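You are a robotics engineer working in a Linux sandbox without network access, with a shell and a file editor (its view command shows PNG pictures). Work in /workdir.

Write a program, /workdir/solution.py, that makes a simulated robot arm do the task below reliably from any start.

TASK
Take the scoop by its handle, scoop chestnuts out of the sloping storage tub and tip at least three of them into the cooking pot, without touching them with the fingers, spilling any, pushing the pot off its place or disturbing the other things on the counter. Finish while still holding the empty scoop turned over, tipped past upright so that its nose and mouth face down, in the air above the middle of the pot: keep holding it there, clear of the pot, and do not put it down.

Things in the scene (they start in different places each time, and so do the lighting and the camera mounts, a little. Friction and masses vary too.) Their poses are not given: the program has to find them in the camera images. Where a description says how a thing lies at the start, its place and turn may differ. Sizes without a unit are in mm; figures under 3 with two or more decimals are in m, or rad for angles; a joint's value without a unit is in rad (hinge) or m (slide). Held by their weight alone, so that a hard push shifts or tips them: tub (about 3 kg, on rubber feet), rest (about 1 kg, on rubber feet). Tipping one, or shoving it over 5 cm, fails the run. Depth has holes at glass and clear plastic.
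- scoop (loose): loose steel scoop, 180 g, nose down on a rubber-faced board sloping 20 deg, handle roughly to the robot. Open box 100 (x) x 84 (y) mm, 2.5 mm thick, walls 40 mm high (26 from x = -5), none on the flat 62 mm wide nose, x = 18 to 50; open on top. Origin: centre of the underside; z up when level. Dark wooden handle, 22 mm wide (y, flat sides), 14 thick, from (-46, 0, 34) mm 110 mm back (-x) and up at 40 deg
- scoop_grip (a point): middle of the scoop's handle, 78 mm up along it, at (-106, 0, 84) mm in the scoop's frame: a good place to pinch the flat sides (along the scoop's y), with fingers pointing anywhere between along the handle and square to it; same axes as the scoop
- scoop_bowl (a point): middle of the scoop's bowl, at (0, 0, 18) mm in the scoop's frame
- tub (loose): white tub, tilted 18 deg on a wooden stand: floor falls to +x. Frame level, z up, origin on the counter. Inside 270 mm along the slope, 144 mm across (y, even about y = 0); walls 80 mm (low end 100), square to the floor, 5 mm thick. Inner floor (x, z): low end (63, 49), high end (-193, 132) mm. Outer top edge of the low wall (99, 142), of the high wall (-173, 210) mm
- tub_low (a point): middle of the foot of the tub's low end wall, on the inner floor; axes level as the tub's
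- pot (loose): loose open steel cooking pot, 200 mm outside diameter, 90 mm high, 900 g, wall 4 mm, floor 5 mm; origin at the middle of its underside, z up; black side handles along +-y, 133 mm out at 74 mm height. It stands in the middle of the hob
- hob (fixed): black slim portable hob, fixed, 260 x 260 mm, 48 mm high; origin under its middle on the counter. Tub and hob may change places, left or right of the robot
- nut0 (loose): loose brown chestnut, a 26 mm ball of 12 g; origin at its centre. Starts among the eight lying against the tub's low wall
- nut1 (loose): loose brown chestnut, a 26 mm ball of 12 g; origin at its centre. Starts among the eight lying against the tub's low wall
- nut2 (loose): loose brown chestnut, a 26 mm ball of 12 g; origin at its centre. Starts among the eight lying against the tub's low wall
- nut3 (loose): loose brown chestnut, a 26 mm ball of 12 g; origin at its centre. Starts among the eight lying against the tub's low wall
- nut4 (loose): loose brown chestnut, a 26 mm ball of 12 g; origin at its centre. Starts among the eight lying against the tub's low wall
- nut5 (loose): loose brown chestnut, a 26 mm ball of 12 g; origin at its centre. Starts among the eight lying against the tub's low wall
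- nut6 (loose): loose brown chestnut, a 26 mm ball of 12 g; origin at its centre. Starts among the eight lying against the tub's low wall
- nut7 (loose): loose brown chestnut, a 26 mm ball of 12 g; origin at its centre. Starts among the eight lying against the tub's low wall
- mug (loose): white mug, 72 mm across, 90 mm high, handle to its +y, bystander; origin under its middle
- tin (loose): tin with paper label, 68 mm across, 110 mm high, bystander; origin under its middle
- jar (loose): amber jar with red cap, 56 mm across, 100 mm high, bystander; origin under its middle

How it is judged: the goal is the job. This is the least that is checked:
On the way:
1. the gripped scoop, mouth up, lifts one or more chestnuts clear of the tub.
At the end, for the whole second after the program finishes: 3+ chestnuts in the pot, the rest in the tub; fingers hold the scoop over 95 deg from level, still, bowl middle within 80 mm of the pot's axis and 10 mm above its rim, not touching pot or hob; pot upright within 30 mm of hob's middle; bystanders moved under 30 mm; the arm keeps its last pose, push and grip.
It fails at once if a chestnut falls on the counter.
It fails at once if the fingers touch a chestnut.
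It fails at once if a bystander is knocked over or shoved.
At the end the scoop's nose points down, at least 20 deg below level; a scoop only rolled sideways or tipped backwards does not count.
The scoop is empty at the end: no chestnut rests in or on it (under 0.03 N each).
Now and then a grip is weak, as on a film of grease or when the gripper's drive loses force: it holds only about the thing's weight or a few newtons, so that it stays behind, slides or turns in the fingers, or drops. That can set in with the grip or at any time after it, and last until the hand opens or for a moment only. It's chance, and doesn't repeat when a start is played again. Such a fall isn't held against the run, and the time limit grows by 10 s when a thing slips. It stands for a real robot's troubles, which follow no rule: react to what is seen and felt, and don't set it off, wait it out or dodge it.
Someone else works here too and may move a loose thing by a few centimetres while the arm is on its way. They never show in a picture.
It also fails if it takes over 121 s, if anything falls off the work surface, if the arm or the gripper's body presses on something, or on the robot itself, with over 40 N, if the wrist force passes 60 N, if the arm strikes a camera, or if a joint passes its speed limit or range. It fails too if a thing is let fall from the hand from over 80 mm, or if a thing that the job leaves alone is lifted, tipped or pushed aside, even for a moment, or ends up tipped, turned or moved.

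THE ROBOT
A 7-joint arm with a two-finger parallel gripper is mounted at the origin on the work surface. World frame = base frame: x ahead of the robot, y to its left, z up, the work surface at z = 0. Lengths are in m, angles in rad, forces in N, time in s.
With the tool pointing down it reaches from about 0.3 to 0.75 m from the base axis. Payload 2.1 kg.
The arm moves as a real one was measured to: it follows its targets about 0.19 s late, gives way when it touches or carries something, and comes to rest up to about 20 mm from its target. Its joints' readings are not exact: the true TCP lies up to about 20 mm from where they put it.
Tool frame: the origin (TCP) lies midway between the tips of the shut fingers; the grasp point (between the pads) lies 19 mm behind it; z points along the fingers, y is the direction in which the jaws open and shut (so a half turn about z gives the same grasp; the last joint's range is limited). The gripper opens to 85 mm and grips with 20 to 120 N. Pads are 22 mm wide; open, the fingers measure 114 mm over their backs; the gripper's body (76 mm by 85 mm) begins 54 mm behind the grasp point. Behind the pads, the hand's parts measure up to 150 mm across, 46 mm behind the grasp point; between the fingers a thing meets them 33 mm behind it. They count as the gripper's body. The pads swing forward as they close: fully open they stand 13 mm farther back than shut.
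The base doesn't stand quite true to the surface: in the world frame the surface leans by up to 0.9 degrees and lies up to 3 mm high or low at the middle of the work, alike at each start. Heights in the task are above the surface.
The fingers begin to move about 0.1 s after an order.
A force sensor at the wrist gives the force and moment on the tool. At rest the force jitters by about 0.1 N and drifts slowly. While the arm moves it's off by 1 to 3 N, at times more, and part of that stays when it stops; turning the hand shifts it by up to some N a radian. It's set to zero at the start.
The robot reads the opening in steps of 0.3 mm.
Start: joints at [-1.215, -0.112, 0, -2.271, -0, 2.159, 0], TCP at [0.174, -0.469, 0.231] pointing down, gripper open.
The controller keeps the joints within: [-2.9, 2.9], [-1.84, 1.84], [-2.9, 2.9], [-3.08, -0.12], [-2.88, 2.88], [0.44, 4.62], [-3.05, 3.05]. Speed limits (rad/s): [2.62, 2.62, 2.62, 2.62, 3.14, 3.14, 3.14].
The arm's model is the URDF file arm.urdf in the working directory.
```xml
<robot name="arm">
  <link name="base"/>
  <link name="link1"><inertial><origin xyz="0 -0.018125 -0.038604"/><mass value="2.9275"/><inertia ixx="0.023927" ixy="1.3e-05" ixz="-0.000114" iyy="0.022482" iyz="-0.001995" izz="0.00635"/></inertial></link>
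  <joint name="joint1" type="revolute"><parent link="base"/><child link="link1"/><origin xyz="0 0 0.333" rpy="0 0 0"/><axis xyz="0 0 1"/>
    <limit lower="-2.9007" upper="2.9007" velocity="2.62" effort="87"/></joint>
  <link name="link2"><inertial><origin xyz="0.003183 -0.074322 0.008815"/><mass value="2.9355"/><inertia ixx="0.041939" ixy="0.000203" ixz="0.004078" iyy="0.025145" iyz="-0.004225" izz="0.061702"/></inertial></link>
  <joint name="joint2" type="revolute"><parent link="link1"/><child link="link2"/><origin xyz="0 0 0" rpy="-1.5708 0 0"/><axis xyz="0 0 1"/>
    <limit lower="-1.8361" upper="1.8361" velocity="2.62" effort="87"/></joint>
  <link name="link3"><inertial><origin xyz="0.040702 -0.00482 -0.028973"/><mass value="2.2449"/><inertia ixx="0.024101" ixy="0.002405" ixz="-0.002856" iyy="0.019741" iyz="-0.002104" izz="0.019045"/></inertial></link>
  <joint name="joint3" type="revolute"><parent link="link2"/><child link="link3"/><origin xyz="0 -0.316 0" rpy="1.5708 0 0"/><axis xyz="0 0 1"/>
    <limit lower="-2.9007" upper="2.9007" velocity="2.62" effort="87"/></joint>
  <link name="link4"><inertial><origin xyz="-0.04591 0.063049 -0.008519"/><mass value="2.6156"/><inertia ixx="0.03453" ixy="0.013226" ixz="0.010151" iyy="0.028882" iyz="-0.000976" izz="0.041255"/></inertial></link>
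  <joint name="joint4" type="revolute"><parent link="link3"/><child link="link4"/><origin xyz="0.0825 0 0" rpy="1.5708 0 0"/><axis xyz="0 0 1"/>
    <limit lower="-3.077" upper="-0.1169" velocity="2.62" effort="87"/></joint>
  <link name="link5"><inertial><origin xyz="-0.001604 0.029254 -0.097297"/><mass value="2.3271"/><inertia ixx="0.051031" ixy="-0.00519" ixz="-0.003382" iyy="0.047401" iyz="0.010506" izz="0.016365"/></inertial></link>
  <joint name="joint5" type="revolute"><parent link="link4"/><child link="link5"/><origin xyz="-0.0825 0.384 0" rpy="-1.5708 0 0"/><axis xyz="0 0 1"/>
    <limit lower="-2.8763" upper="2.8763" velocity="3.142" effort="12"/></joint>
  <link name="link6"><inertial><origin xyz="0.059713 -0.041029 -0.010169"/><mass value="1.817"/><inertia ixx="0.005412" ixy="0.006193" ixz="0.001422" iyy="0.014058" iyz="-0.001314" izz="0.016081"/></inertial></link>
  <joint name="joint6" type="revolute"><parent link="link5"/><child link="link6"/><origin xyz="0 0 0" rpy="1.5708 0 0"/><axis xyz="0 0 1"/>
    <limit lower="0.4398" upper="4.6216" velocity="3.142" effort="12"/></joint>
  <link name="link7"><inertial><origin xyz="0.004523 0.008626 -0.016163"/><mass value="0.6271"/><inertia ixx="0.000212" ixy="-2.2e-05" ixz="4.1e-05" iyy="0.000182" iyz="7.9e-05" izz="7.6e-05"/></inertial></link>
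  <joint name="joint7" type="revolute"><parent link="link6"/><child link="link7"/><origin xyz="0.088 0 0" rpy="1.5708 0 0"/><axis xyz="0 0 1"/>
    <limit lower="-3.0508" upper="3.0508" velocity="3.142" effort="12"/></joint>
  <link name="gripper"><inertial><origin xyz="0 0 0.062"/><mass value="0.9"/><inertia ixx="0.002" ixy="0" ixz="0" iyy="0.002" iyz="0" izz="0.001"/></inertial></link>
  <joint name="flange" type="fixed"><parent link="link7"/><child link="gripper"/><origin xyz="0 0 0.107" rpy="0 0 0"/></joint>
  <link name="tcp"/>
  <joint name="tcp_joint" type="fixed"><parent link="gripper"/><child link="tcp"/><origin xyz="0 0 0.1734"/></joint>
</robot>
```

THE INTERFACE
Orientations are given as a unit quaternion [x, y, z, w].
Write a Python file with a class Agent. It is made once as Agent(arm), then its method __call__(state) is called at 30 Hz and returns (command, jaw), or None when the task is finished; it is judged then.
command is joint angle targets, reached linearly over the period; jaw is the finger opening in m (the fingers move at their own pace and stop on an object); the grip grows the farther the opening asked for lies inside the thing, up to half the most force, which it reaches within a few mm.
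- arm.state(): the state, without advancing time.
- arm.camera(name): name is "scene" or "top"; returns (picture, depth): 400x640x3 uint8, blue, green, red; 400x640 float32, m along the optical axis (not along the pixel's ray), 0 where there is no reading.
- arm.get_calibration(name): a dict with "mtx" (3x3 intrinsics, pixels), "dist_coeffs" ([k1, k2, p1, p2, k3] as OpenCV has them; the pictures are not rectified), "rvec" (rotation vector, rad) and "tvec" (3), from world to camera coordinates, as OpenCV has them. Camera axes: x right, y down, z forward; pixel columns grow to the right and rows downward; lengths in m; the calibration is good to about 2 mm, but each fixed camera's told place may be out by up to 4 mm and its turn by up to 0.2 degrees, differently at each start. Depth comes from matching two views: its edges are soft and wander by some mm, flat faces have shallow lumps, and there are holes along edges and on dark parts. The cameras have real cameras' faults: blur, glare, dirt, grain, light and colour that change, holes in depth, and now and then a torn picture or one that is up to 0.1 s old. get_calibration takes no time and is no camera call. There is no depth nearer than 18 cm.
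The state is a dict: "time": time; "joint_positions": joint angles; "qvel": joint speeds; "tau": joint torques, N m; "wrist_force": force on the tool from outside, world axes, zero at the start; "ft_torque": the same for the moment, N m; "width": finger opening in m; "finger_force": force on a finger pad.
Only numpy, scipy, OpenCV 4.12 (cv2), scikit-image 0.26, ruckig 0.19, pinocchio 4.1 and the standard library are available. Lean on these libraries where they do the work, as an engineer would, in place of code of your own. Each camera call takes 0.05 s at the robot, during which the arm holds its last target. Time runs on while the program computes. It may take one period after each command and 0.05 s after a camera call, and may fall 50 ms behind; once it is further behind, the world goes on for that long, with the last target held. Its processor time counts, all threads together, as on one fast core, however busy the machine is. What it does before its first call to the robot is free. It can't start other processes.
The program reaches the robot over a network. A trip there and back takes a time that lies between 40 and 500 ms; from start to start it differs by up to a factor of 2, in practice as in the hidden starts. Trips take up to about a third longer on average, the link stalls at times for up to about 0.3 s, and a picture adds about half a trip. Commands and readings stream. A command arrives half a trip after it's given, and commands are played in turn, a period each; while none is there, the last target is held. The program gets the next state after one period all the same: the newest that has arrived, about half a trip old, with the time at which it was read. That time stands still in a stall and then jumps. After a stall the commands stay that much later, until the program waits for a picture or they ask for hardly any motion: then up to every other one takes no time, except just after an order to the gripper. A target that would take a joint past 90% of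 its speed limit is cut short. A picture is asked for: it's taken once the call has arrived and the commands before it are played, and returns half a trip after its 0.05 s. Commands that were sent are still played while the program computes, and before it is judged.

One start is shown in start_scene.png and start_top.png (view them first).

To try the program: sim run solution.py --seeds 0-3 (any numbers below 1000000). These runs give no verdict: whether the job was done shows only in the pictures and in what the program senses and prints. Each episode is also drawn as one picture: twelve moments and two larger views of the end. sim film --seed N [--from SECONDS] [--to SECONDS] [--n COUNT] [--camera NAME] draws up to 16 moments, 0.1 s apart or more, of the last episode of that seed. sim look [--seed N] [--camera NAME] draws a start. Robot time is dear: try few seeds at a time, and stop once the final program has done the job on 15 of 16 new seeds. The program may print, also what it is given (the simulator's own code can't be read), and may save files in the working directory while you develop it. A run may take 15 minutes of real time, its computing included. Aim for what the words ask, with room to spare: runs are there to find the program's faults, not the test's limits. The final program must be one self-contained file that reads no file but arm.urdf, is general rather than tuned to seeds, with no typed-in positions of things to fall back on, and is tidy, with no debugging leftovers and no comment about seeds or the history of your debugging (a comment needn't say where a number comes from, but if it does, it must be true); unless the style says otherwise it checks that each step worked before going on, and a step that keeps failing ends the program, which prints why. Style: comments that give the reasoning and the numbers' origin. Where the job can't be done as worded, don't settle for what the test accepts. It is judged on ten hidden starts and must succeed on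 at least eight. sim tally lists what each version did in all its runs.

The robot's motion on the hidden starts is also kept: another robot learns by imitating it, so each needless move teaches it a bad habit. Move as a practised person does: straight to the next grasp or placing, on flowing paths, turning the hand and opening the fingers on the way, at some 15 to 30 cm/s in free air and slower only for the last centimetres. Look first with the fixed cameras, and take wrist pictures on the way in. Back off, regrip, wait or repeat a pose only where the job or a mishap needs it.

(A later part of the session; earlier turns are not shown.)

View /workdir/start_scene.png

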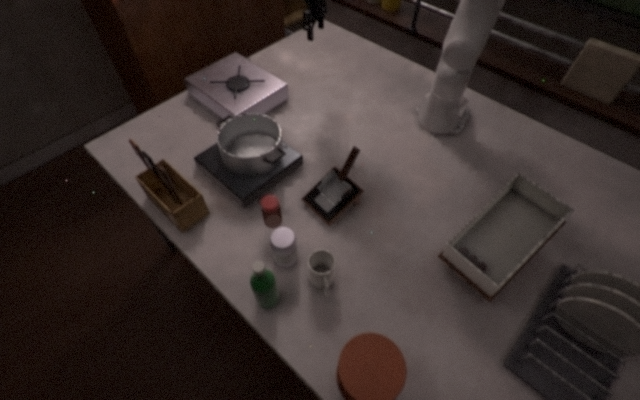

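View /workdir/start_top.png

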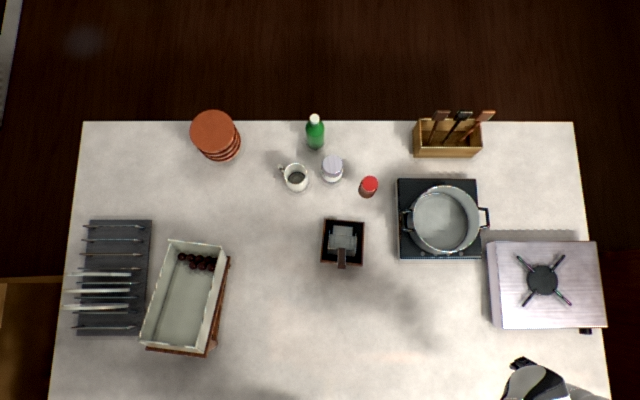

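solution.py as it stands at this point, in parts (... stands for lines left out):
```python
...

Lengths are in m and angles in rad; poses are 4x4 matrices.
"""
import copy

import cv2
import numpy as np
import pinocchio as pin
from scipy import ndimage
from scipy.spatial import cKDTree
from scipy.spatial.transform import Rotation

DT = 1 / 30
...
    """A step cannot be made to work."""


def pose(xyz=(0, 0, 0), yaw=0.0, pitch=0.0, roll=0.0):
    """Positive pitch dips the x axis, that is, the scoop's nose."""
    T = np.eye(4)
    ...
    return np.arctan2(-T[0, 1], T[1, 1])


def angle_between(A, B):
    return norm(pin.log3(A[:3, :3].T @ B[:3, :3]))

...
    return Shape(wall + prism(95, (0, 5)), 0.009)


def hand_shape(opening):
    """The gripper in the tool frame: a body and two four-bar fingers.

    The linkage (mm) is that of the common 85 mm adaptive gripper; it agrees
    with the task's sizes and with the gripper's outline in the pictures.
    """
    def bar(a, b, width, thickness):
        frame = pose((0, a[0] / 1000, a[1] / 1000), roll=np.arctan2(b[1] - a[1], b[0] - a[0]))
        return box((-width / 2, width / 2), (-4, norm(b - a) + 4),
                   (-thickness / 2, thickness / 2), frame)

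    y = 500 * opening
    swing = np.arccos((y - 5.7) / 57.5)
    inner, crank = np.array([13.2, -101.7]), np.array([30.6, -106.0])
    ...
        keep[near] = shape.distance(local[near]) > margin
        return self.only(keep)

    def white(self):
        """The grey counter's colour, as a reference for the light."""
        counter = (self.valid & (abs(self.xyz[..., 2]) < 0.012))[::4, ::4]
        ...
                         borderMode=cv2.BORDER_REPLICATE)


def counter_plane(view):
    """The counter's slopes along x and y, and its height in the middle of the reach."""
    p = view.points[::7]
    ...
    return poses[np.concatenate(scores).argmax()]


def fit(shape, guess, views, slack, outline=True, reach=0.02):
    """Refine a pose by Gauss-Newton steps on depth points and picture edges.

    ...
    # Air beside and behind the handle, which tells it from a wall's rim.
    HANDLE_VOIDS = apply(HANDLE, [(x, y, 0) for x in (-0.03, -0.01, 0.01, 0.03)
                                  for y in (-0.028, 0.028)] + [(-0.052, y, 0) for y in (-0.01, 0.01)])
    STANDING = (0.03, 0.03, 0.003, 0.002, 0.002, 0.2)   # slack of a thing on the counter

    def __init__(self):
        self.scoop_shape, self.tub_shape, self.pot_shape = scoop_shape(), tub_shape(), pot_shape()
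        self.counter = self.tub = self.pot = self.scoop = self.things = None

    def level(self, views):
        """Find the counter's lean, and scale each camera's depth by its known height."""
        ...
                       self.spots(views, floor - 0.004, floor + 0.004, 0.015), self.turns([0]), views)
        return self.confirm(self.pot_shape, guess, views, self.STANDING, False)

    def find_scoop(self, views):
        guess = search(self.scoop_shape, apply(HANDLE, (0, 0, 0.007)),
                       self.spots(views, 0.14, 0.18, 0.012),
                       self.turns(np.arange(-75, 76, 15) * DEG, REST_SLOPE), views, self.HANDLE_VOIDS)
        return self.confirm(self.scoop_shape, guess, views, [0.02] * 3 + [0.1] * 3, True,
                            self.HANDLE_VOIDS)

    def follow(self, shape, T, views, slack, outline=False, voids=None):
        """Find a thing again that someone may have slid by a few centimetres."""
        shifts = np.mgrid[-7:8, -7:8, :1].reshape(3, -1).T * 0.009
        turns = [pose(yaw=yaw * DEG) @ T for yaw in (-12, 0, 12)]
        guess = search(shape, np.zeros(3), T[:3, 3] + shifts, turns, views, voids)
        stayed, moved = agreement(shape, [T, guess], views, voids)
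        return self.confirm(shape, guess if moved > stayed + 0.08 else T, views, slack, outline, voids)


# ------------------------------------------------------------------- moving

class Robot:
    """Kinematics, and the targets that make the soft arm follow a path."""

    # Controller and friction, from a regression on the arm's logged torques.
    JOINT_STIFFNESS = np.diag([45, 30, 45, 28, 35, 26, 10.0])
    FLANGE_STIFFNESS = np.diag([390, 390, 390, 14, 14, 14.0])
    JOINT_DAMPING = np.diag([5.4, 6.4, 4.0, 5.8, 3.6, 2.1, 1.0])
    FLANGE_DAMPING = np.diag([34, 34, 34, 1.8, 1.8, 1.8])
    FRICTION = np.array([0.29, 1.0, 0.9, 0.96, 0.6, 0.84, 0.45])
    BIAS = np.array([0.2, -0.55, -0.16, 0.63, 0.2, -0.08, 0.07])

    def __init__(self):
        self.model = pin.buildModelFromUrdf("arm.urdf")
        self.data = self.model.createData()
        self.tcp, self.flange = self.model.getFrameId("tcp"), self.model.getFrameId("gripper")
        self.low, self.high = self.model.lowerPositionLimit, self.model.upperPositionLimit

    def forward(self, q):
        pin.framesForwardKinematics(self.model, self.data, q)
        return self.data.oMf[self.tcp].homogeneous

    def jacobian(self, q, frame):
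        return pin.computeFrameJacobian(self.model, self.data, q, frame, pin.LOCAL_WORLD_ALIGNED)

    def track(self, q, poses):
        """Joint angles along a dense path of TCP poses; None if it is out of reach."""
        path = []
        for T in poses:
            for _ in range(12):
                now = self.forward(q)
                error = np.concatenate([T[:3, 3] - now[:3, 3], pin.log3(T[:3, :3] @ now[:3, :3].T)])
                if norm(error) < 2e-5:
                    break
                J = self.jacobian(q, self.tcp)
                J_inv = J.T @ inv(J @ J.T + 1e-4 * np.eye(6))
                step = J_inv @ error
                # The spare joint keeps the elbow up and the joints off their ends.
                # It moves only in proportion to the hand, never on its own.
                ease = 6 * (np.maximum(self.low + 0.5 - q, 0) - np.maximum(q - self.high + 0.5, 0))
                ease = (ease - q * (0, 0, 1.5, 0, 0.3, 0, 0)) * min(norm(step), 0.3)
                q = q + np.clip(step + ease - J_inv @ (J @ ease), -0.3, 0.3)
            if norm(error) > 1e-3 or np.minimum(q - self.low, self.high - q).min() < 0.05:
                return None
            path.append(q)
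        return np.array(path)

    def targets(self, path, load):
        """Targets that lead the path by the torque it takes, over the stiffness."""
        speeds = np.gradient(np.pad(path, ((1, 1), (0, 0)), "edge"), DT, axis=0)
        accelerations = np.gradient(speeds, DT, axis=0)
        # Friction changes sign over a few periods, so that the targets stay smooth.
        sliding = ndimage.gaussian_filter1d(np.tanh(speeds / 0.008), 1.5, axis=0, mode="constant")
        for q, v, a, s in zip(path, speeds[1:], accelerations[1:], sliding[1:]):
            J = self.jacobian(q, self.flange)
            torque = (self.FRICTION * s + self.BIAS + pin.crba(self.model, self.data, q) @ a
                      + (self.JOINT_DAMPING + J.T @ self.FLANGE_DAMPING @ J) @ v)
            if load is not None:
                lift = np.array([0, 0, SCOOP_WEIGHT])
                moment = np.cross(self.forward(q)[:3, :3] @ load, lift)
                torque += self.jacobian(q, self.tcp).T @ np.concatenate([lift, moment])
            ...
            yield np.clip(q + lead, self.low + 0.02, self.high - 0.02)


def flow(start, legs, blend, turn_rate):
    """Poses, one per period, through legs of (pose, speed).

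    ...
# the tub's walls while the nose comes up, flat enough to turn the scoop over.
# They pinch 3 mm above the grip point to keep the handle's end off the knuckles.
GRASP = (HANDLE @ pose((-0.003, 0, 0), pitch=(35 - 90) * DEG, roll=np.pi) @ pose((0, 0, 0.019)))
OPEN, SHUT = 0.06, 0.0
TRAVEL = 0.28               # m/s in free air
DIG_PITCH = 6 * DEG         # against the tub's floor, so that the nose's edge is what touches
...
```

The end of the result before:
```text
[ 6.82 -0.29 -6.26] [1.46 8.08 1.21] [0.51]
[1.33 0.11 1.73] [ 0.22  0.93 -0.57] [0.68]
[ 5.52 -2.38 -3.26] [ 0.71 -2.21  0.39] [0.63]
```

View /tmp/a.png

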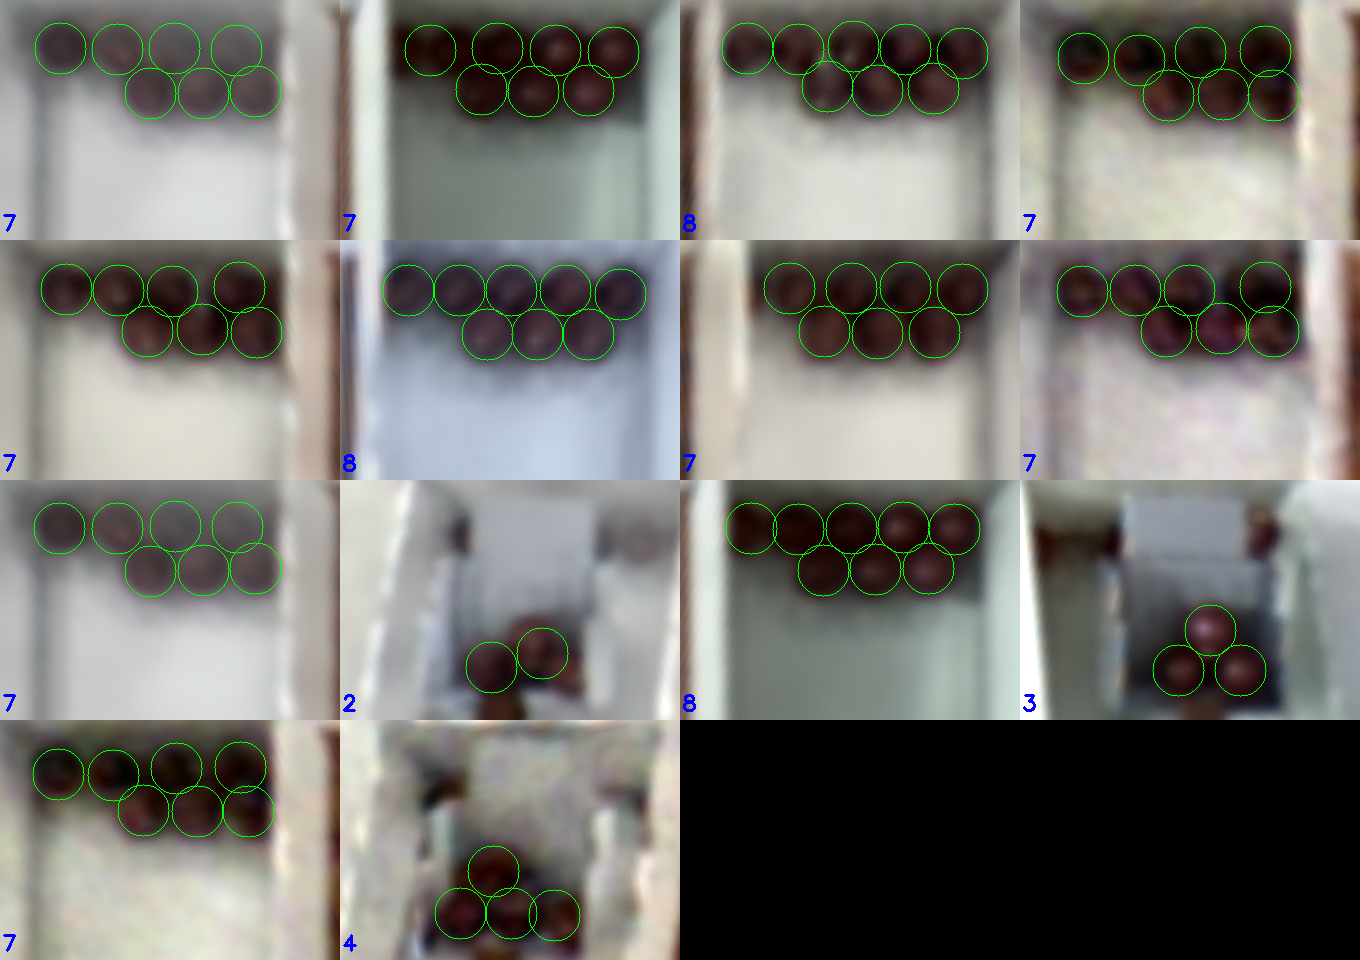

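```bash
cd /workdir; export OMP_NUM_THREADS=1 OPENBLAS_NUM_THREADS=1; python - <<'E'
s=open('dev/p1.py').read()+open('dev/p2.py').read()
def rep(a,b):
    global s
    assert s.count(a)==1,a
    s=s.replace(a,b)
rep("import copy\n","import copy\nfrom collections import deque\nfrom functools import lru_cache\n")
rep('''def pose(xyz''','''class Mishap(Exception):
    """A step went wrong in a way that another try may put right."""


def pose(xyz''')
rep('''def angle_between''','''def dip(T):
    """Pitch, over the full circle."""
    return np.arctan2(-T[2, 0], T[2, 2])


def raised(T, height):
    """The pose, lifted to a height if it is below it."""
    return pose((0, 0, max(height - T[2, 3], 0))) @ T


def angle_between''')
rep('''def hand_shape(opening):
    """The gripper in the tool frame: a body and two four-bar fingers.

    The linkage (mm) is that of the common 85 mm adaptive gripper; it agrees
    with the task's sizes and with the gripper's outline in the pictures.
''','''@lru_cache
def hand_shape(opening_mm):
    """Two four-bar fingers, the gripper's body and the wrist, in the tool frame.

    The linkage (mm) is that of the common 85 mm adaptive gripper, checked against
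    its outline in the pictures; body and wrist were measured in the depth pictures.
''')
rep("y = 500 * opening","y = opening_mm / 2")
rep('''def counter_plane(view):''','''def counter_plane(view):''')
rep('''def fit(shape''','''def likelier(shape, expected, found, views):
    """The expected pose, unless the one found fits clearly better."""
    scores = agreement(shape, [expected, found], views)
    return found if scores[1] > scores[0] + 0.08 else expected


def fit(shape''')
a=s.index('    def find_scoop'); b=s.index('# ------------------------------------------------------------------- moving')
s=s[:a]+'''    def find_scoop(self, views):
        """The scoop on its rest, where the grip point stands about 160 mm high."""
        guess = search(self.scoop_shape, self.HANDLE_TOP, self.spots(views, 0.14, 0.18, 0.012),
                       self.turns(np.arange(-75, 76, 15) * DEG, REST_SLOPE), views, self.HANDLE_VOIDS)
        return self.settled(self.confirm(self.scoop_shape, guess, views, [0.02] * 3 + [0.1] * 3,
                                         True, self.HANDLE_VOIDS))

    def find_fallen_scoop(self, views):
        """The scoop, mouth more or less up, among the surfaces that are new."""
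        spots = self.spots(views, 0.025, 0.28, 0.012)
        spots = spots[self.things.query(spots)[0] > 0.018]
        turns = [pose(yaw=yaw * DEG, pitch=pitch * DEG, roll=roll * DEG) for yaw in range(0, 360, 15)
                 for pitch in (-20, 0, 20, 40) for roll in (-20, 0, 20)]
        guess = search(self.scoop_shape, self.HANDLE_TOP, spots[::len(spots) // 150 + 1], turns,
                       views, self.HANDLE_VOIDS)
        return self.settled(self.confirm(self.scoop_shape, guess, views, [0.02] * 3 + [0.3] * 3,
                                         True, self.HANDLE_VOIDS))

    def settled(self, scoop):
        """The rest's slope is known better than the cameras can measure it."""
        if scoop is not None:
            resting, = self.turns([heading(scoop)], REST_SLOPE)
            if angle_between(scoop, resting) < 6 * DEG:
                scoop[:3, :3] = resting[:3, :3]
        return scoop

    def follow(self, shape, T, view, slack, outline=False):
        """Find a thing again that someone may have slid by a few centimetres."""
        shifts = np.mgrid[-7:8, -7:8, :1].reshape(3, -1).T * 0.009
        turns = [pose(yaw=yaw * DEG) @ T for yaw in (-20, -10, 0, 10, 20)]
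        found = search(shape, np.zeros(3), T[:3, 3] + shifts, turns, [view])
        guess = likelier(shape, T, found, [view])
        return self.confirm(shape, guess, [view], np.multiply(slack, 1 if guess is T else 3), outline)

    def survey(self, shots, arm_spheres):
        """Find everything in a (camera, picture, depth) from the top and from the side."""
        self.level([View(*shot) for shot in shots])
        top, scene = views = [View(*shot) for shot in shots]
        self.tub, self.pot = self.find_tub(views), self.find_pot(views)
        if self.tub is None or self.pot is None:
            return False
        # The cameras disagree by some mm. The scene camera, which guides the hand,
        # sets the frame, and the top camera is shifted to suit it.
        gaps = []
        for shape, T in ((self.tub_shape, self.tub), (self.pot_shape, self.pot)):
            T[:] = fit(shape, T, [scene], self.STANDING, False)
            gaps.append((T - fit(shape, T, [top], self.STANDING, False))[:2, 3])
        top.camera.eye[:2] += np.mean(gaps, axis=0)
        views = [View(*shots[0]).outside(*arm_spheres), scene.outside(*arm_spheres)]
        self.scoop = self.find_scoop(views)
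        if self.scoop is None:
            return False
        self.nuts = self.nuts_in_tub(views[0])
        points = np.vstack([view.without(self.scoop_shape, self.scoop).points for view in views])
        points = points[(points[:, 2] > 0.02) & (norm(points, axis=1) < 1.2)]
        self.things = cKDTree(points[thin(points, 0.01)])
        return True

    def nuts_in_tub(self, view):
        return find_nuts(view, self.tub @ TUB_FLOOR, (-0.09, 0.002), (-0.074, 0.074),
                         [(self.tub_shape, self.tub)])

    def nuts_in_scoop(self, view, scoop):
        return find_nuts(view, scoop @ SCOOP_BASE @ pose((0, 0, 0.0025)), (-0.05, 0.05),
                         (-0.044, 0.044), [(self.scoop_shape, scoop)])

    def over_tub(self, point):
        x, y, _ = apply(inv(self.tub), point)
        return -0.17 < x < 0.1 and abs(y) < 0.05

    def off_pot(self, point):
        """Distance of a point from the pot's axis."""
        return norm((point - self.pot[:3, 3])[:2])


'''+s[b:]
rep('''    STANDING = (''','''    HANDLE_TOP = apply(HANDLE, (0, 0, 0.007))
    STANDING = (''')
rep('''        self.counter = self.tub = self.pot = self.scoop = self.things = None
''','''        self.counter = self.tub = self.pot = self.scoop = None
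        self.nuts = None        # their places on the tub's floor
        self.things = None      # search tree of all surfaces but the counter, arm and scoop
''')
rep('''    def white(self)''','''    def outside(self, centres, radii):
        """This view without the points in or near some spheres."""
        high = np.flatnonzero(self.points[:, 2] > 0.02)
        keep = np.ones(len(self.points), bool)
        keep[high] = (cdist(self.points[high], centres) > radii + 0.04).all(1)
        return self.only(keep)

    def white(self)''')
rep("from scipy.spatial.transform","from scipy.spatial.distance import cdist\nfrom scipy.spatial.transform")
rep('''    def track(self''','''    def spheres(self, q):
        """Centres and radii of balls that cover the arm, the hand's and wrist's six first."""
        hand = apply(self.forward(q), [(0, 0, -z) for z in (0.04, 0.11, 0.19, 0.26, 0.32)])
        shoulder, elbow, wrist = (self.data.oMi[j].translation for j in (2, 4, 6))
        links = [np.linspace(a, b, 5) for a, b in ((wrist, elbow), (elbow, shoulder), (shoulder, (0, 0, 0)))]
        return np.vstack([hand] + links), np.array([0.04, 0.07, 0.06, 0.06, 0.065, 0.08] + [0.11] * 14)

    def track(self''')
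rep('''            path.append(q)
        return np.array(path)
''','''            path.append(q)
        # Slow the whole move down if a joint would pass 60% of its speed limit.
        haste = max((abs(np.diff(path, axis=0)) / DT / self.model.velocityLimit).max() / 0.6, 1)
        ticks = np.linspace(0, len(path) - 1, round(len(path) * haste))
        return resample(np.array(path), ticks) if haste < 3 else None
''')
rep('''def flow(start''','''def resample(path, ticks):
    return np.column_stack([np.interp(ticks, np.arange(len(path)), joint) for joint in path.T])


def flow(start''')
s=s[:s.index('OPEN, SHUT')]+'''HAND_FRAME = inv(GRASP)     # where a well-held scoop is, in the tool frame
OPEN, SHUT = 0.06, 0.0      # 19 mm of air on each side of the handle; full force
FIRM = 40                   # N on a pad; a sound grip reads about 60
WANTED, ALL_NUTS = 3, 8
TRAVEL = 0.28               # m/s in free air
CLEAR_HEIGHT = 0.28         # of the grasp point: fingertips 50 mm above the tub's high wall
SWING_HEIGHT = 0.37         # of the grasp point: room for a scoop that dangles 177 mm below it
DIG_PITCH = 6 * DEG         # against the tub's floor, so that the nose's edge is what touches
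LIFT_PITCH = -14 * DEG - TUB_SLOPE   # nose 14 deg up: the chestnuts roll to the back wall
END_PITCH = 110 * DEG       # mouth 20 deg and nose 70 deg below level


class Agent:
    def __init__(self, arm):
        cv2.setNumThreads(1)
        self.arm = arm
        self.robot, self.kitchen = Robot(), Kitchen()
        self.cameras = {name: Camera(name, arm.get_calibration(name)) for name in ("top", "scene")}
        self.state = None
        self.forces = deque(maxlen=4)
        self.q = self.target = None     # where the joints should be, and the order that gets them there
        self.jaw = OPEN
        self.hand_error = np.zeros(3)   # seen TCP minus the TCP of the joint readings
        self.held = None                # the scoop's pose in the tool frame
        self.rest = None                # the scoop's pose on its rest
        self.load = self.delivered = 0  # chestnuts in the scoop and in the pot
        self.steps = self.job()

    def __call__(self, state):
        self.state = state
        self.forces.append(state["wrist_force"])
        try:
            next(self.steps)
        except StopIteration:
            return None
        except Failure as failure:
            print("Stopped:", failure)
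            return None
        return self.target, self.jaw

    def job(self):
        """The steps are generators that yield once per period."""
        self.q = self.target = np.array(self.state["joint_positions"])
        self.survey()
        troubled = False
        for _ in range(8):
            try:
                if troubled:
                    yield from self.recover()
                if self.held is None:
                    yield from self.take_scoop()
                if self.load + self.delivered < WANTED:
                    yield from self.go_to_tub()
                    yield from self.fill_scoop()
                yield from self.pour()
                print(f"Done: {self.delivered} chestnuts tipped into the pot.")
                return
            except Mishap as mishap:
                print(f"At {self.state['time']:.1f} s: {mishap}.")
                troubled = True
        raise Failure("too many mishaps")

    # ---- looking

    def survey(self):
        for _ in range(3):
            shots = [(camera, *self.arm.camera(name)) for name, camera in self.cameras.items()]
            if self.kitchen.survey(shots, self.robot.spheres(self.q)):
                return
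        raise Failure("the tub, the pot or the scoop is not to be seen")

    def look(self, name):
        view = View(self.cameras[name], *self.arm.camera(name))
        self.state = self.arm.state()
        self.forces.extend([self.state["wrist_force"]] * self.forces.maxlen)
        return view

    def hand(self, q=None):
        """The true TCP pose at some joint angles, by default the latest read."""
        T = self.robot.forward(np.array(self.state["joint_positions"]) if q is None else q)
        return pose(self.hand_error) @ T

    def nose(self):
        return self.hand(self.q) @ self.held @ NOSE

    def see_hand(self, view):
        """Measure where the hand is. Returns the view without it, or None if it is not seen."""
        shape, told = hand_shape(round(1000 * self.state["width"])), self.hand()
        along = apply(inv(told), view.points)[:, 2]
        near = view.only((along > -0.235) & (along < -0.035))   # neither forearm nor handle
        shifts = np.mgrid[-3:4, -3:4, -3:4].reshape(3, -1).T * 0.006
        guess = search(shape, np.zeros(3), told[:3, 3] + shifts, [told], [view])
        seen = fit(shape, guess, [near], [0.02] * 3 + [0.004] * 3)
        error = self.hand_error + seen[:3, 3] - told[:3, 3]
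        if norm(error) > 0.035 or agreement(shape, [seen], [view])[0] < 0.18:
            return None
        self.hand_error = error
        return view.without(shape, seen)

    def see_held(self, *names):
        """Measure how the scoop sits in the hand, with the first of the cameras that shows it."""
        shape = self.kitchen.scoop_shape
        for name in names:
            view = self.look(name)
            if self.state["width"] < 0.01:
                raise Mishap("the scoop has left the fingers")
            view = self.see_hand(view) or view
            # Flat pads let the handle slide and turn only within their plane.
            expected = self.hand() @ self.held
            slides = apply(expected, np.mgrid[-3:4, :1, -4:3].reshape(3, -1).T * 0.007)
            turns = [expected @ pose(pitch=pitch * DEG) for pitch in range(-80, 81, 5)]
            guess = likelier(shape, expected, search(shape, np.zeros(3), slides, turns, [view]), [view])
            seen = self.kitchen.confirm(shape, guess, [view], (0.005, 0.003, 0.005, 0.015, 0.08, 0.015), True)
            if seen is not None:
                self.held = inv(self.hand()) @ seen
                return view.without(shape, seen)
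        raise Mishap("the scoop is not to be seen in the hand")

    def well_held(self, turn):
        """Whether the grip is firm, on the handle, and has turned by less than an angle."""
        along, _, across = apply(inv(self.held @ HANDLE), (0, 0, -0.019))
        return (self.state["finger_force"] > FIRM and abs(along) < 0.027 and abs(across) < 0.014
                and angle_between(self.held, HAND_FRAME) < turn)

    # ---- moving

    def plan(self, frame, legs, blend=0.6, turn_rate=1.0):
        """Joint path that takes a frame fixed in the hand through legs of (pose, speed)."""
        poses = flow(self.hand(self.q) @ frame, legs, blend, turn_rate)
        return self.robot.track(self.q, pose(-self.hand_error) @ poses @ inv(frame))

    def move(self, frame, legs, blend=0.6, turn_rate=1.0, force_limit=12):
        path = self.plan(frame, legs, blend, turn_rate)
        if path is None:
            raise Failure("the next move is out of the arm's reach")
        yield from self.play(path, force_limit)

    def drive(self, path):
        # Three periods more at the end: a picture taken next may be 0.1 s old.
        path = np.pad(path, ((0, 3), (0, 0)), "edge")
        centre = None if self.held is None else apply(self.held, SCOOP_CENTRE)
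        for self.q, self.target in zip(path, self.robot.targets(path, centre)):
            yield

    def play(self, path, force_limit):
        """Follow a joint path, watching the wrist force and the grip."""
        calm = np.mean(self.forces, axis=0)
        was_firm = self.held is not None and self.state["finger_force"] > FIRM
        weak_periods = 0
        for tick, _ in enumerate(self.drive(path)):
            yield
            if norm(np.mean(self.forces, axis=0) - calm) > force_limit:
                # The touch is up to half a second old: go back to before it.
                ticks = tick - 10 * (1 - np.cos(np.linspace(0, np.pi, 30)))
                yield from self.drive(resample(path, ticks))
                raise Mishap("the hand met something")
            lost = self.held is not None and self.state["width"] < 0.01
            weak_periods += was_firm and self.state["finger_force"] < FIRM
            # After a short lapse, a load is better off over the pot than over the counter.
            if lost or weak_periods > (8 if weak_periods and self.between_vessels() else 0):
                yield from self.drive(resample(path, tick + np.cumsum(np.linspace(0.9, 0, 9))))
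                raise Mishap("the scoop has left the fingers" if lost else "the grip went weak")

    def between_vessels(self):
        nose = self.nose()[:3, 3]
        return self.load and not self.kitchen.over_tub(nose) and self.kitchen.off_pot(nose) > 0.085

    def set_jaw(self, opening, done):
        """Move the fingers and wait, at most 1.5 s, until done(state)."""
        self.jaw = opening
        for _ in range(45):
            yield
            if done(self.state):
                return True
        return False

    def way_up(self):
        """Legs for HAND_FRAME that lift the hand clear and, after a pour, turn it back."""
        T = raised(self.hand(self.q) @ HAND_FRAME, CLEAR_HEIGHT if self.held is None else SWING_HEIGHT)
        legs = [(T, 0.2)]
        if dip(T) > 50 * DEG:
            outward = np.arctan2(T[1, 3], T[0, 3])
            legs.append((pose(T[:3, 3], outward + 0.5 * wrap(heading(T) - outward), 30 * DEG), 0.2))
        return legs

    # ---- steps

    def take_scoop(self):
        k = self.kitchen
        above = GRASP @ pose((0, 0, -0.075)) @ HAND_FRAME   # fingertips 25 mm over the handle's end
        start, ready = self.hand(self.q) @ HAND_FRAME, k.scoop @ above
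        legs = []
        if norm((ready - start)[:2, 3]) > 0.12:
            if dip(start) > 50 * DEG:
                legs = self.way_up()
                start = legs[-1][0]
            for share in (0.25, 0.85):
                T = pin.SE3.Interpolate(pin.SE3(start), pin.SE3(ready), share).homogeneous
                T[:3, 3] = (1 - share) * start[:3, 3] + share * ready[:3, 3]
                legs.append((raised(T, CLEAR_HEIGHT), TRAVEL))
        yield from self.move(HAND_FRAME, legs + [(ready, 0.2)])

        # One picture with both the hand and the handle in it; the scoop may have been moved.
        for _ in range(3):
            view = self.see_hand(self.look("scene"))
            scoop = view and k.settled(k.follow(k.scoop_shape, k.scoop, view, [0.005] * 3 + [0.02] * 3, True))
            if scoop is not None:
                break
        else:
            raise Mishap("the hand and the scoop are not where they should be")
        k.scoop = scoop
        if self.rest is None:
            self.rest = scoop
        aside = norm((scoop @ above - ready)[:3, 3] - self.hand_error) > 0.02
        legs = [(scoop @ above, 0.15)] if aside else []
        yield from self.move(HAND_FRAME, legs + [(scoop, 0.12)], 0.5, force_limit=7)
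        firm = yield from self.set_jaw(SHUT, lambda state: state["finger_force"] > FIRM)
        if not firm or abs(self.state["width"] - 0.022) > 0.004:
            raise Mishap("the fingers have no firm hold of the handle")
        self.held = HAND_FRAME

    def in_tub(self, x, y, z, pitch):
        """A pose of the nose against the tub's floor (z = 0) and low wall (x = 0)."""
        return self.kitchen.tub @ TUB_FLOOR @ pose((x, y, z), pitch=pitch)

    def hover(self):
        """Nose 25 mm above the side walls, where the camera still sees it."""
        return self.in_tub(-0.11, 0, 0.105, DIG_PITCH)

    def go_to_tub(self):
        k = self.kitchen
        frame, start, hover = self.held @ NOSE, self.nose(), self.hover()
        legs = []
        if not k.over_tub(start[:3, 3]):
            # An arc high enough for a scoop that has sagged in the fingers to clear the wall.
            height = hover[2, 3] + 0.045
            legs = [(raised(start, height), 0.22)]
            if k.off_pot(start[:3, 3]) < 0.1:
                legs = [(T @ GRASP @ frame, speed) for T, speed in self.way_up()]
            toward = (start - hover)[:3, 3] * (1, 1, 0)
            legs.append((raised(pose(0.02 * toward / norm(toward)) @ hover, height), TRAVEL))
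        yield from self.move(frame, legs + [(hover, 0.2)], 0.7)
        for _ in range(3):
            view = self.see_held("scene", "top", "scene")
            tub = k.follow(k.tub_shape, k.tub, view, k.STANDING)
            if tub is not None:
                break
        else:
            raise Failure("the tub is no longer to be seen")
        k.tub = tub
        # Turned farther than this, the hand would come down on the tub's high wall.
        if not self.well_held(14 * DEG):
            raise Mishap("the scoop has shifted in the fingers")

    def best_lane(self):
        """The y at which the 62 mm nose gets under the most chestnuts.

        Those against the wall end up on the open nose and roll off its sides more
        easily than the next row. The scoop keeps 12 mm from the side walls.
        """
        x, y = self.kitchen.nuts.T
        lanes = np.linspace(-0.018, 0.018, 19)
        spare = np.where(x > -0.025, 0.031, 0.037) - abs(y - lanes[:, None])
        return lanes[(np.clip(spare / 0.012, 0, 1).sum(1) - 5 * abs(lanes)).argmax()]

    def fill_scoop(self):
        k = self.kitchen
        for attempt in range(5):
            if attempt:
                # Too few: let them roll back from low down, and see how they lie now.
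                yield from self.move(self.held @ NOSE, [(self.in_tub(-0.05, 0, 0.07, -TUB_SLOPE), 0.15),
                                                        (self.in_tub(-0.1, 0, 0.03, DIG_PITCH), 0.1)],
                                     0.5, 0.7)
                k.nuts = k.nuts_in_tub(self.look("top"))
            y = self.best_lane()
            stroke = [
                # Down behind the chestnuts and under them to the wall. The arm gives
                # about 2 mm per newton, so 7 mm too deep is a light, sure touch.
                ((-0.1, y, 0.018, DIG_PITCH), 0.15),
                ((-0.08, y, -0.007, DIG_PITCH), 0.07),
                ((-0.01, y, -0.007, DIG_PITCH), 0.06),
                ((0.008, y, -0.005, DIG_PITCH), 0.04),
                # Up the wall, which holds the chestnuts on the nose until it points up;
                # the nose rises fast enough to keep the scoop's heel off the floor.
                ((0.002, y, 0.012, -1 * DEG), 0.07),
                ((0.0, y, 0.055, -20 * DEG), 0.07),
                ((-0.003, y, 0.085, LIFT_PITCH), 0.05),
                ((-0.025, y, 0.125, LIFT_PITCH), 0.1)]
            yield from self.move(self.held @ NOSE, [(self.in_tub(*key), speed) for key, speed in stroke],
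                                 0.4, 0.5, force_limit=17)
            view = self.see_held("top", "scene", "top")
            pot = k.follow(k.pot_shape, k.pot, view, k.STANDING)
            k.pot = k.pot if pot is None else pot
            if not self.well_held(14 * DEG) or dip(self.nose()) > -3 * DEG:
                raise Mishap("the scoop has shifted in the fingers")
            count = self.count_load(view)
            if count + self.delivered < WANTED:
                count = self.count_load(self.see_held("scene", "top"))    # a side wall may hide one
            if count + self.delivered >= WANTED:
                self.load = count
                return
        raise Failure("the scoop keeps coming up with too few chestnuts")

    def count_load(self, view):
        nuts = self.kitchen.nuts_in_scoop(view, self.hand() @ self.held)
        return int((nuts[:, 0] < 0.012).sum())      # beside the nose one sees into the tub

    def plan_pour(self):
        """Carry the scoop over the pot and turn it over about its nose, in one move.

        Tipped in one plane, the wrist would swing 0.7 m, which is more than the arm
        has in hand. So the nose also turns on, the way the scoop was carried, and the
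        wrist goes round the pot on the robot's side.
        """
        k = self.kitchen
        start, rim = self.nose(), apply(k.pot, (0, 0, POT_HEIGHT))
        outward = np.arctan2(rim[1], rim[0])
        side = np.sign(outward - np.arctan2(k.tub[1, 3], k.tub[0, 3]))

        def over_pot(turn, pitch, back, up):
            return pose(rim, yaw=outward + side * turn * DEG) @ pose((-back, 0, up), pitch=pitch)

        for tilt, first, last, lift in ((22, 55, 115, 0), (14, 55, 130, 0), (14, 70, 130, 0.03),
                                        (14, 40, 145, 0.03), (10, 55, 100, 0.06), (10, 55, 130, 0.09)):
            # Nose over the middle and never below the rim; at the end, the bowl over the middle.
            legs = [(over_pot(first, -5 * DEG, 0.02, 0.035), 0.15),
                    (over_pot(first + 15, 35 * DEG, 0.015, 0.022), 0.1),
                    (over_pot(last, END_PITCH, 0.034, 0.045 + lift), 0.1)]
            if k.off_pot(start[:3, 3]) < 0.1:
                legs = [leg for leg in legs[:-1] if dip(leg[0]) > dip(start)] + legs[-1:]
            elif self.load:
                legs = [(raised(start, rim[2] + 0.11), 0.18),
                        (over_pot(first - 5, -tilt * DEG, 0.05, 0.1), 0.25)] + legs
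            else:
                legs = [(raised(start, rim[2] + 0.08), 0.22),
                        (over_pot(first, 30 * DEG, 0.02, 0.07), TRAVEL)] + legs[-1:]
            path = self.plan(self.held @ NOSE, legs, 0.7, 0.8)
            if path is not None and min(self.clearance(q) for q in path[::-8]) > 0.025:
                return path
        raise Failure("there is no free way to turn the scoop over the pot")

    def clearance(self, q):
        """Least distance of the wrist from the things on the counter."""
        centres, radii = self.robot.spheres(q)
        # The fifth nearest point, so that stray depth readings do not count.
        return (self.kitchen.things.query(centres[2:6], [5])[0][:, 0] - radii[2:6]).min()

    def pour(self):
        k = self.kitchen
        yield from self.play(self.plan_pour(), 15)
        self.load, self.delivered = 0, self.delivered + self.load
        view = self.see_held("top", "scene", "top")
        pot = k.follow(k.pot_shape, k.pot, view, k.STANDING)
        k.pot = k.pot if pot is None else pot
        if view.camera.name == "top":
            # The scoop hides part of the pot's floor, but the tub is in full view.
            k.nuts = k.nuts_in_tub(view)
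            self.delivered = min(self.delivered, ALL_NUTS - len(k.nuts))
        bowl = self.hand() @ self.held @ BOWL
        if dip(bowl) < END_PITCH - 9 * DEG or self.state["finger_force"] < FIRM:
            raise Mishap("the scoop has not turned over with the hand")
        if k.off_pot(bowl[:3, 3]) > 0.04:
            raise Mishap("the scoop is not over the middle of the pot")
        if self.delivered < WANTED:
            raise Mishap("too many chestnuts are still in the tub")

    def recover(self):
        """Take stock after a mishap: end with the scoop held well, or lying where it is known."""
        k = self.kitchen
        if self.held is None or self.state["width"] < 0.01:
            yield from self.look_for_scoop()
            return
        self.see_held("scene", "top", "scene")
        nose = self.nose()
        at_pot = k.off_pot(nose[:3, 3]) < 0.1
        if dip(nose) > 15 * DEG:    # whatever was in the scoop has rolled out
            self.load, self.delivered = 0, self.delivered + (self.load if at_pot else 0)
        if self.load and not k.over_tub(nose[:3, 3]):
            return
        if self.well_held((25 if self.delivered >= WANTED else 13) * DEG):
            return
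        if k.over_tub(nose[:3, 3]) and dip(nose) < 15 * DEG:
            self.load = 0
            yield from self.move(self.held @ NOSE, [(self.hover(), 0.1)], turn_rate=0.4)
        yield from self.put_back()

    def put_back(self):
        """Lay the scoop on its rest and let go, for a fresh grip."""
        sag = np.clip(dip(GRASP @ self.held), -15 * DEG, 20 * DEG)
        over = pose(self.rest[:3, 3] + (0, 0, 0.1), heading(self.rest), REST_SLOPE - sag)
        legs = [(over, 0.2)]
        if norm((self.hand(self.q) - over)[:2, 3]) > 0.06:
            legs = self.way_up() + [(raised(over, SWING_HEIGHT), TRAVEL)] + legs
        yield from self.move(HAND_FRAME, legs)
        self.see_held("scene", "top", "scene")
        # Nose first, then down about the nose: right for a tight and for a loose grip.
        flat = self.rest @ NOSE
        steep = flat @ pose(pitch=max(dip(self.nose()) - REST_SLOPE, 0))
        yield from self.move(self.held @ NOSE, [(pose((0, 0, 0.02)) @ steep, 0.15), (steep, 0.06),
                                                (flat, 0.06)], 0.4, 0.6, force_limit=17)
        self.held, self.kitchen.scoop = None, self.rest
        yield from self.set_jaw(OPEN, lambda state: state["width"] > 0.035)

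    def look_for_scoop(self):
        k = self.kitchen
        if self.held is not None and k.off_pot(self.nose()[:3, 3]) < 0.1:
            self.delivered += self.load
        self.held, self.load = None, 0
        yield from self.set_jaw(OPEN, lambda state: state["width"] > 0.035)
        for draw_back in (0, 0.1, 0.1):
            *legs, (T, speed) = self.way_up()
            T = pose((-draw_back / 2, 0, draw_back)) @ T
            if norm(T - self.hand(self.q) @ HAND_FRAME) > 0.03:
                yield from self.move(HAND_FRAME, legs + [(T, speed)])
            views = [self.look(name).outside(*self.robot.spheres(self.q)) for name in ("scene", "top")]
            for some in (views, views[:1], views[1:]):
                scoop = k.find_fallen_scoop(some)
                if scoop is not None:
                    k.scoop = scoop
                    return
        raise Failure("the scoop is not to be seen lying mouth up")
'''
open('solution.py','w').write(s)
E
mv dev/p2.py dev/p2.old; echo "import sys; sys.path.insert(0,'/workdir')
from solution import *" > dev/p1.py
cat >> dev/wrap.py <<'E'
    def see_hand(s,v):
        r=super().see_hand(v); s._h='hand %s%s'%((s.hand_error*1e3).round(1),'' if r else ' UNSEEN')
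        if s.held is None: print(s._h)
        return r
    def see_held(s,*n):
        v=super().see_held(*n); D=GRASP@s.held; T=s.hand()@s.held
        print('%.1f'%s.state['time'],v.camera.name,s._h,'held',(D[:3,3]*1e3).round(1),(pin.log3(D[:3,:3])/DEG).round(1),'sc %.2f dip %.0f offpot %.0f ff %.0f'%(agreement(s.kitchen.scoop_shape,[T],[v])[0],dip(T)/DEG,1e3*s.kitchen.off_pot((T@BOWL)[:3,3]),s.state['finger_force'])); return v
    def count_load(s,v): r=super().count_load(v); print('load',r,'lane %.3f'%s.best_lane()); return r
    def plan_pour(s): p=super().plan_pour(); print('pour clear %.3f'%min(s.clearance(q) for q in p[::-8]),len(p),p[-1].round(2)); return p
_fo=Kitchen.follow
def _f(s,sh,T,*a):
    r=_fo(s,sh,T,*a)
    if r is None or norm((r-T)[:3,3])>.007: print('MOVED',len(sh.boxes),None if r is None else ((r-T)[:3,3]*1e3,angle_between(r,T)/DEG))
    return r
Kitchen.follow=_f
E
cat > dev/fin.py <<'E'
from an import *
ims=[]
for s in sys.argv[1:]:
    d=ld(s); l=d['log'][-1]; sc=[n for n in d['nuts'] if n[2][0][1]>.01]
    a=patch(vw(d,sc[-1][0]),sc[-1][1],*sc[-1][2],sc[-1][3])[:,50:290] if sc else np.zeros((240,240,3),np.uint8)
    v=vw(d,max(i for i,p in enumerate(d['pics']) if p['name']=='top'))
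    tb=d['nuts'][-1]
    im=np.hstack([a,overlay(v,[],apply(l['pot'],(0,0,.06)),(120,120),2),patch(v,l['tub']@TUB_FLOOR,(-.09,.002),0,tb[3])]); cv2.putText(im,s,(2,20),0,.7,(0,0,255),2); ims.append(im)
cv2.imwrite('/tmp/f.png',grid(ims,2))
E
bash dev/run.sh 3-10; python dev/fin.py 3 4 5 6 7 8 9 10; python dev/ct.py 3 4 5 6 7 8 9 10
```

View /tmp/f.png

View /tmp/p.png

```text
seed 3: ran (17.36 s, 0.97 s of it while the program computed)
  peaks (forces smoothed over 0.04 s; joint_speed as a share of its limit): {'wrist_N': 6.65, 'joint_speed': 0.29}
  printed:
    hand [-4.1  6.2 -1.5]
    9.9 scene hand [-1.   8.2 -1.5] held [1.6 1.9 3.4] [ 0.8 -0.1  0.4] sc 0.66 dip 23 offpot 497 ff 58
    15.7 top hand [-3.3  7.4  1. ] held [ 5.5  1.  -0.1] [ 0.5 -1.7 -0.3] sc 0.54 dip -16 offpot 495 ff 58
    load 4 lane -0.014
    Stopped: there is no free way to turn the scoop over the pot
seed 4: ran (24.65 s, 1.01 s of it while the program computed)
  peaks (forces smoothed over 0.04 s; joint_speed as a share of its limit): {'wrist_N': 13.33, 'joint_speed': 0.52}
  printed:
    hand [-10.    5.5   0.8]
    10.1 scene hand [-10.2   3.5   0.9] held [-3.9 -4.9  2.7] [-1.3  2.3  0.1] sc 0.80 dip 26 offpot 671 ff 58
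    15.8 top hand [-10.2  -5.9  -1.9] held [ 2.8 -2.7 -0.4] [-1.6  2.  -0.3] sc 0.57 dip -15 offpot 622 ff 62
    load 4 lane -0.018
    pour clear 0.048 200 [-1.14  0.42 -0.01 -2.    1.51  1.44  0.73]
    23.1 top hand [-3.7  1.3 -1.2] held [-6.8  0.8  1. ] [-0.8  1.1  0.5] sc 0.71 dip 109 offpot 6 ff 62
    MOVED 30 (array([16.417, 29.558, -0.852]), np.float64(11.213068962147544))
    Done: 4 chestnuts tipped into the pot.
seed 5: ran (26.48 s, 1.06 s of it while the program computed)
  peaks (forces smoothed over 0.04 s; joint_speed as a share of its limit): {'wrist_N': 7.38, 'joint_speed': 0.39}
  printed:
    hand [-4.7  4.3 -0. ]
    At 7.7 s: the grip went weak.
    8.1 scene hand [-3.8  2.3 -0.7] held [0.5 0.6 0.4] [0.4 1.1 0.5] sc 0.87 dip 21 offpot 330 ff 61
    11.5 scene hand [ 0.4  4.3 -1.1] held [-1.2  3.9 -1.8] [0.9 0.7 1.1] sc 0.54 dip 23 offpot 565 ff 61
    17.4 top hand [-0.8  1.9 -4.3] held [-1.8  0.1 -4.8] [-0.7 -1.6  0.4] sc 0.40 dip -16 offpot 615 ff 61
    load 5 lane -0.010
    pour clear 0.113 203 [ 1.32  0.45  0.01 -2.   -1.48  1.34 -0.68]
    24.9 top hand [-3.1 -5.4 -7.4] held [0.2 5.4 0.9] [ 0.6 -0.3  1.5] sc 0.69 dip 111 offpot 16 ff 61
    MOVED 30 (array([ 14.905, -22.052,   0.231]), np.float64(13.65669654664776))
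    Done: 5 chestnuts tipped into the pot.
seed 6: ran (25.07 s, 1.03 s of it while the program computed)
  peaks (forces smoothed over 0.04 s; joint_speed as a share of its limit): {'wrist_N': 15.08, 'joint_speed': 0.32}
  printed:
    hand [-4.3  5.2  0.1]
    10.4 scene hand [-5.8  0.3 -0.2] held [-4.1 -1.7  3.7] [ 0.1  0.6 -0.2] sc 0.73 dip 24 offpot 626 ff 58
    16.3 top hand [-4.2 -5.4 -1.8] held [ 1.4 -2.7  3.1] [ 0.   2.1 -1.3] sc 0.56 dip -13 offpot 583 ff 63
    load 4 lane -0.018
    pour clear 0.080 196 [-1.12  0.54  0.12 -1.81  1.49  1.5   0.78]
    23.6 top hand [ 4.2 -0.1  1.3] held [-3.7  0.3  3.6] [ 0.   1.8 -0.9] sc 0.76 dip 109 offpot 10 ff 63
    Done: 4 chestnuts tipped into the pot.
seed 7: ran (18.63 s, 0.97 s of it while the program computed)
  peaks (forces smoothed over 0.04 s; joint_speed as a share of its limit): {'wrist_N': 7.21, 'joint_speed': 0.42}
  printed:
    hand [-6.2  9.2 -1.9]
    At 8.2 s: the grip went weak.
    8.6 scene hand [-3.2  7.9 -3.8] held [2.6 6.2 3.8] [1.4 7.8 0.7] sc 0.79 dip 28 offpot 325 ff 61
    11.2 scene hand [-3.2  7.9 -3.8] UNSEEN held [1.6 6.2 3.9] [1.5 7.2 0.3] sc 0.57 dip 23 offpot 580 ff 61
    17.0 top hand [-4.2  9.5 -3. ] held [ 4.6  1.4 -0.2] [ 1.7  6.  -0.6] sc 0.51 dip -16 offpot 592 ff 63
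    load 4 lane -0.012
    Stopped: there is no free way to turn the scoop over the pot
seed 8: ran (26.26 s, 1.03 s of it while the program computed)
  peaks (forces smoothed over 0.04 s; joint_speed as a share of its limit): {'wrist_N': 9.09, 'joint_speed': 0.35}
  printed:
    hand [ 0.2  5.4 -2.4]
    11.0 scene hand [-2.5  1.8 -2.3] held [ 0.9  0.4 -0.5] [ 0.3 -0.4  0.2] sc 0.76 dip 23 offpot 734 ff 58
    16.9 top hand [-2.5  1.8 -2.3] UNSEEN held [ 8.3 -7.3 -5.6] [-0.9 -1.5 -1. ] sc 0.49 dip -16 offpot 707 ff 61
    load 5 lane -0.012
    pour clear 0.112 212 [-1.25  0.63  0.19 -1.7   1.5   1.49  0.82]
    24.7 top hand [7.5 0.9 1.9] held [-0.8 -1.   0.7] [-0.7 -0.3  0. ] sc 0.67 dip 111 offpot 18 ff 62
    Done: 5 chestnuts tipped into the pot.
seed 9: ran (24.0 s, 0.97 s of it while the program computed)
  peaks (forces smoothed over 0.04 s; joint_speed as a share of its limit): {'wrist_N': 7.78, 'joint_speed': 0.3}
  printed:
    hand [-6.3  8.5 -1.2]
    9.6 scene hand [-8.1  7.2  0. ] held [-2.2  1.   2.7] [-0.3  0.5 -0. ] sc 0.76 dip 24 offpot 587 ff 58
    15.3 top hand [-6.1 -1.3 -3.1] held [-0.9  0.2  1.2] [ 0.1  0.1 -1. ] sc 0.55 dip -15 offpot 559 ff 60
    load 5 lane -0.014
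    pour clear 0.086 195 [-1.19  0.54  0.12 -1.84  1.5   1.46  0.76]
    22.5 top hand [-0.4  4.5  0.7] held [-3.1  0.3  1.9] [ 0.3  1.  -0.3] sc 0.68 dip 110 offpot 7 ff 60
    MOVED 30 (array([ 3.636, 20.114,  0.797]), np.float64(4.064013270244677))
    Done: 5 chestnuts tipped into the pot.
seed 10: ran (26.17 s, 1.24 s of it while the program computed)
  peaks (forces smoothed over 0.04 s; joint_speed as a share of its limit): {'wrist_N': 6.64, 'joint_speed': 0.31}
  printed:
    hand [-1.4  8.8 -2. ]
    9.9 scene hand [-4.4  6.8 -1. ] held [ 2.1 -0.4 -0.6] [-0.5 -0.9 -0.9] sc 0.73 dip 23 offpot 527 ff 59
    15.7 top hand [-3.5  0.4  0.1] held [ 4.5 -1.  -5.5] [-0.6 -2.  -1.7] sc 0.48 dip -15 offpot 484 ff 61
    load 5 lane -0.016
    pour clear 0.042 184 [-1.12  0.45 -0.01 -2.    1.5   1.35  0.67]
    22.4 top hand [ 3.2  5.7 -0.1] held [2.7 2.  2.4] [ 0.3  1.2 -0.6] sc 0.63 dip 112 offpot 8 ff 62
    MOVED 30 (array([-29.494,  21.15 ,  -1.2  ]), np.float64(15.437183110595726))
    At 22.4 s: the scoop is not over the middle of the pot.
    22.9 scene hand [ 0.9  3.  -0.1] held [4.3 2.3 2.4] [ 0.3  2.5 -0.4] sc 0.46 dip 114 offpot 46 ff 62
    pour clear 0.095 37 [-1.13  0.34 -0.03 -2.11  1.41  1.37  0.67]
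    24.7 top hand [ 3.2  5.1 -0.2] held [ 0.1  0.9 -0.4] [ 0.4 -0.4  0.1] sc 0.74 dip 107 offpot 3 ff 62
    MOVED 30 None
    Done: 5 chestnuts tipped into the pot.
seed 3 drawn, picture: /workdir/pics/film_22_3.png
seed 4 drawn, picture: /workdir/pics/film_22_4.png
seed 5 drawn, picture: /workdir/pics/film_22_5.png
seed 6 drawn, picture: /workdir/pics/film_22_6.png
seed 7 drawn, picture: /workdir/pics/film_22_7.png
seed 8 drawn, picture: /workdir/pics/film_22_8.png
seed 9 drawn, picture: /workdir/pics/film_22_9.png
seed 10 drawn, picture: /workdir/pics/film_22_10.png
8 run
Traceback (most recent call last):
  File "/workdir/dev/fin.py", line 4, in <module>
    d=ld(s); l=d['log'][-1]; sc=[n for n in d['nuts'] if n[2][0][1]>.01]
  File "/workdir/dev/an.py", line 6, in ld
    d=pickle.load(open(f'/workdir/data/s{s}.pkl','rb')); d['C']={}
ModuleNotFoundError: No module named 'program'
Traceback (most recent call last):
  File "/workdir/dev/ct.py", line 4, in <module>
    d=ld(s); L=d['log']; t,q,qa,N,Nd=series(d); S=lambda k:np.array([l['st'][k] for l in L]); Fl=np.array([inv(l['tub']@TUB_FLOOR) for l in L])
  File "/workdir/dev/an.py", line 6, in ld
    d=pickle.load(open(f'/workdir/data/s{s}.pkl','rb')); d['C']={}
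ModuleNotFoundError: No module named 'program'
```

```text
The path /tmp/f.png does not exist. Please provide a valid path.
```

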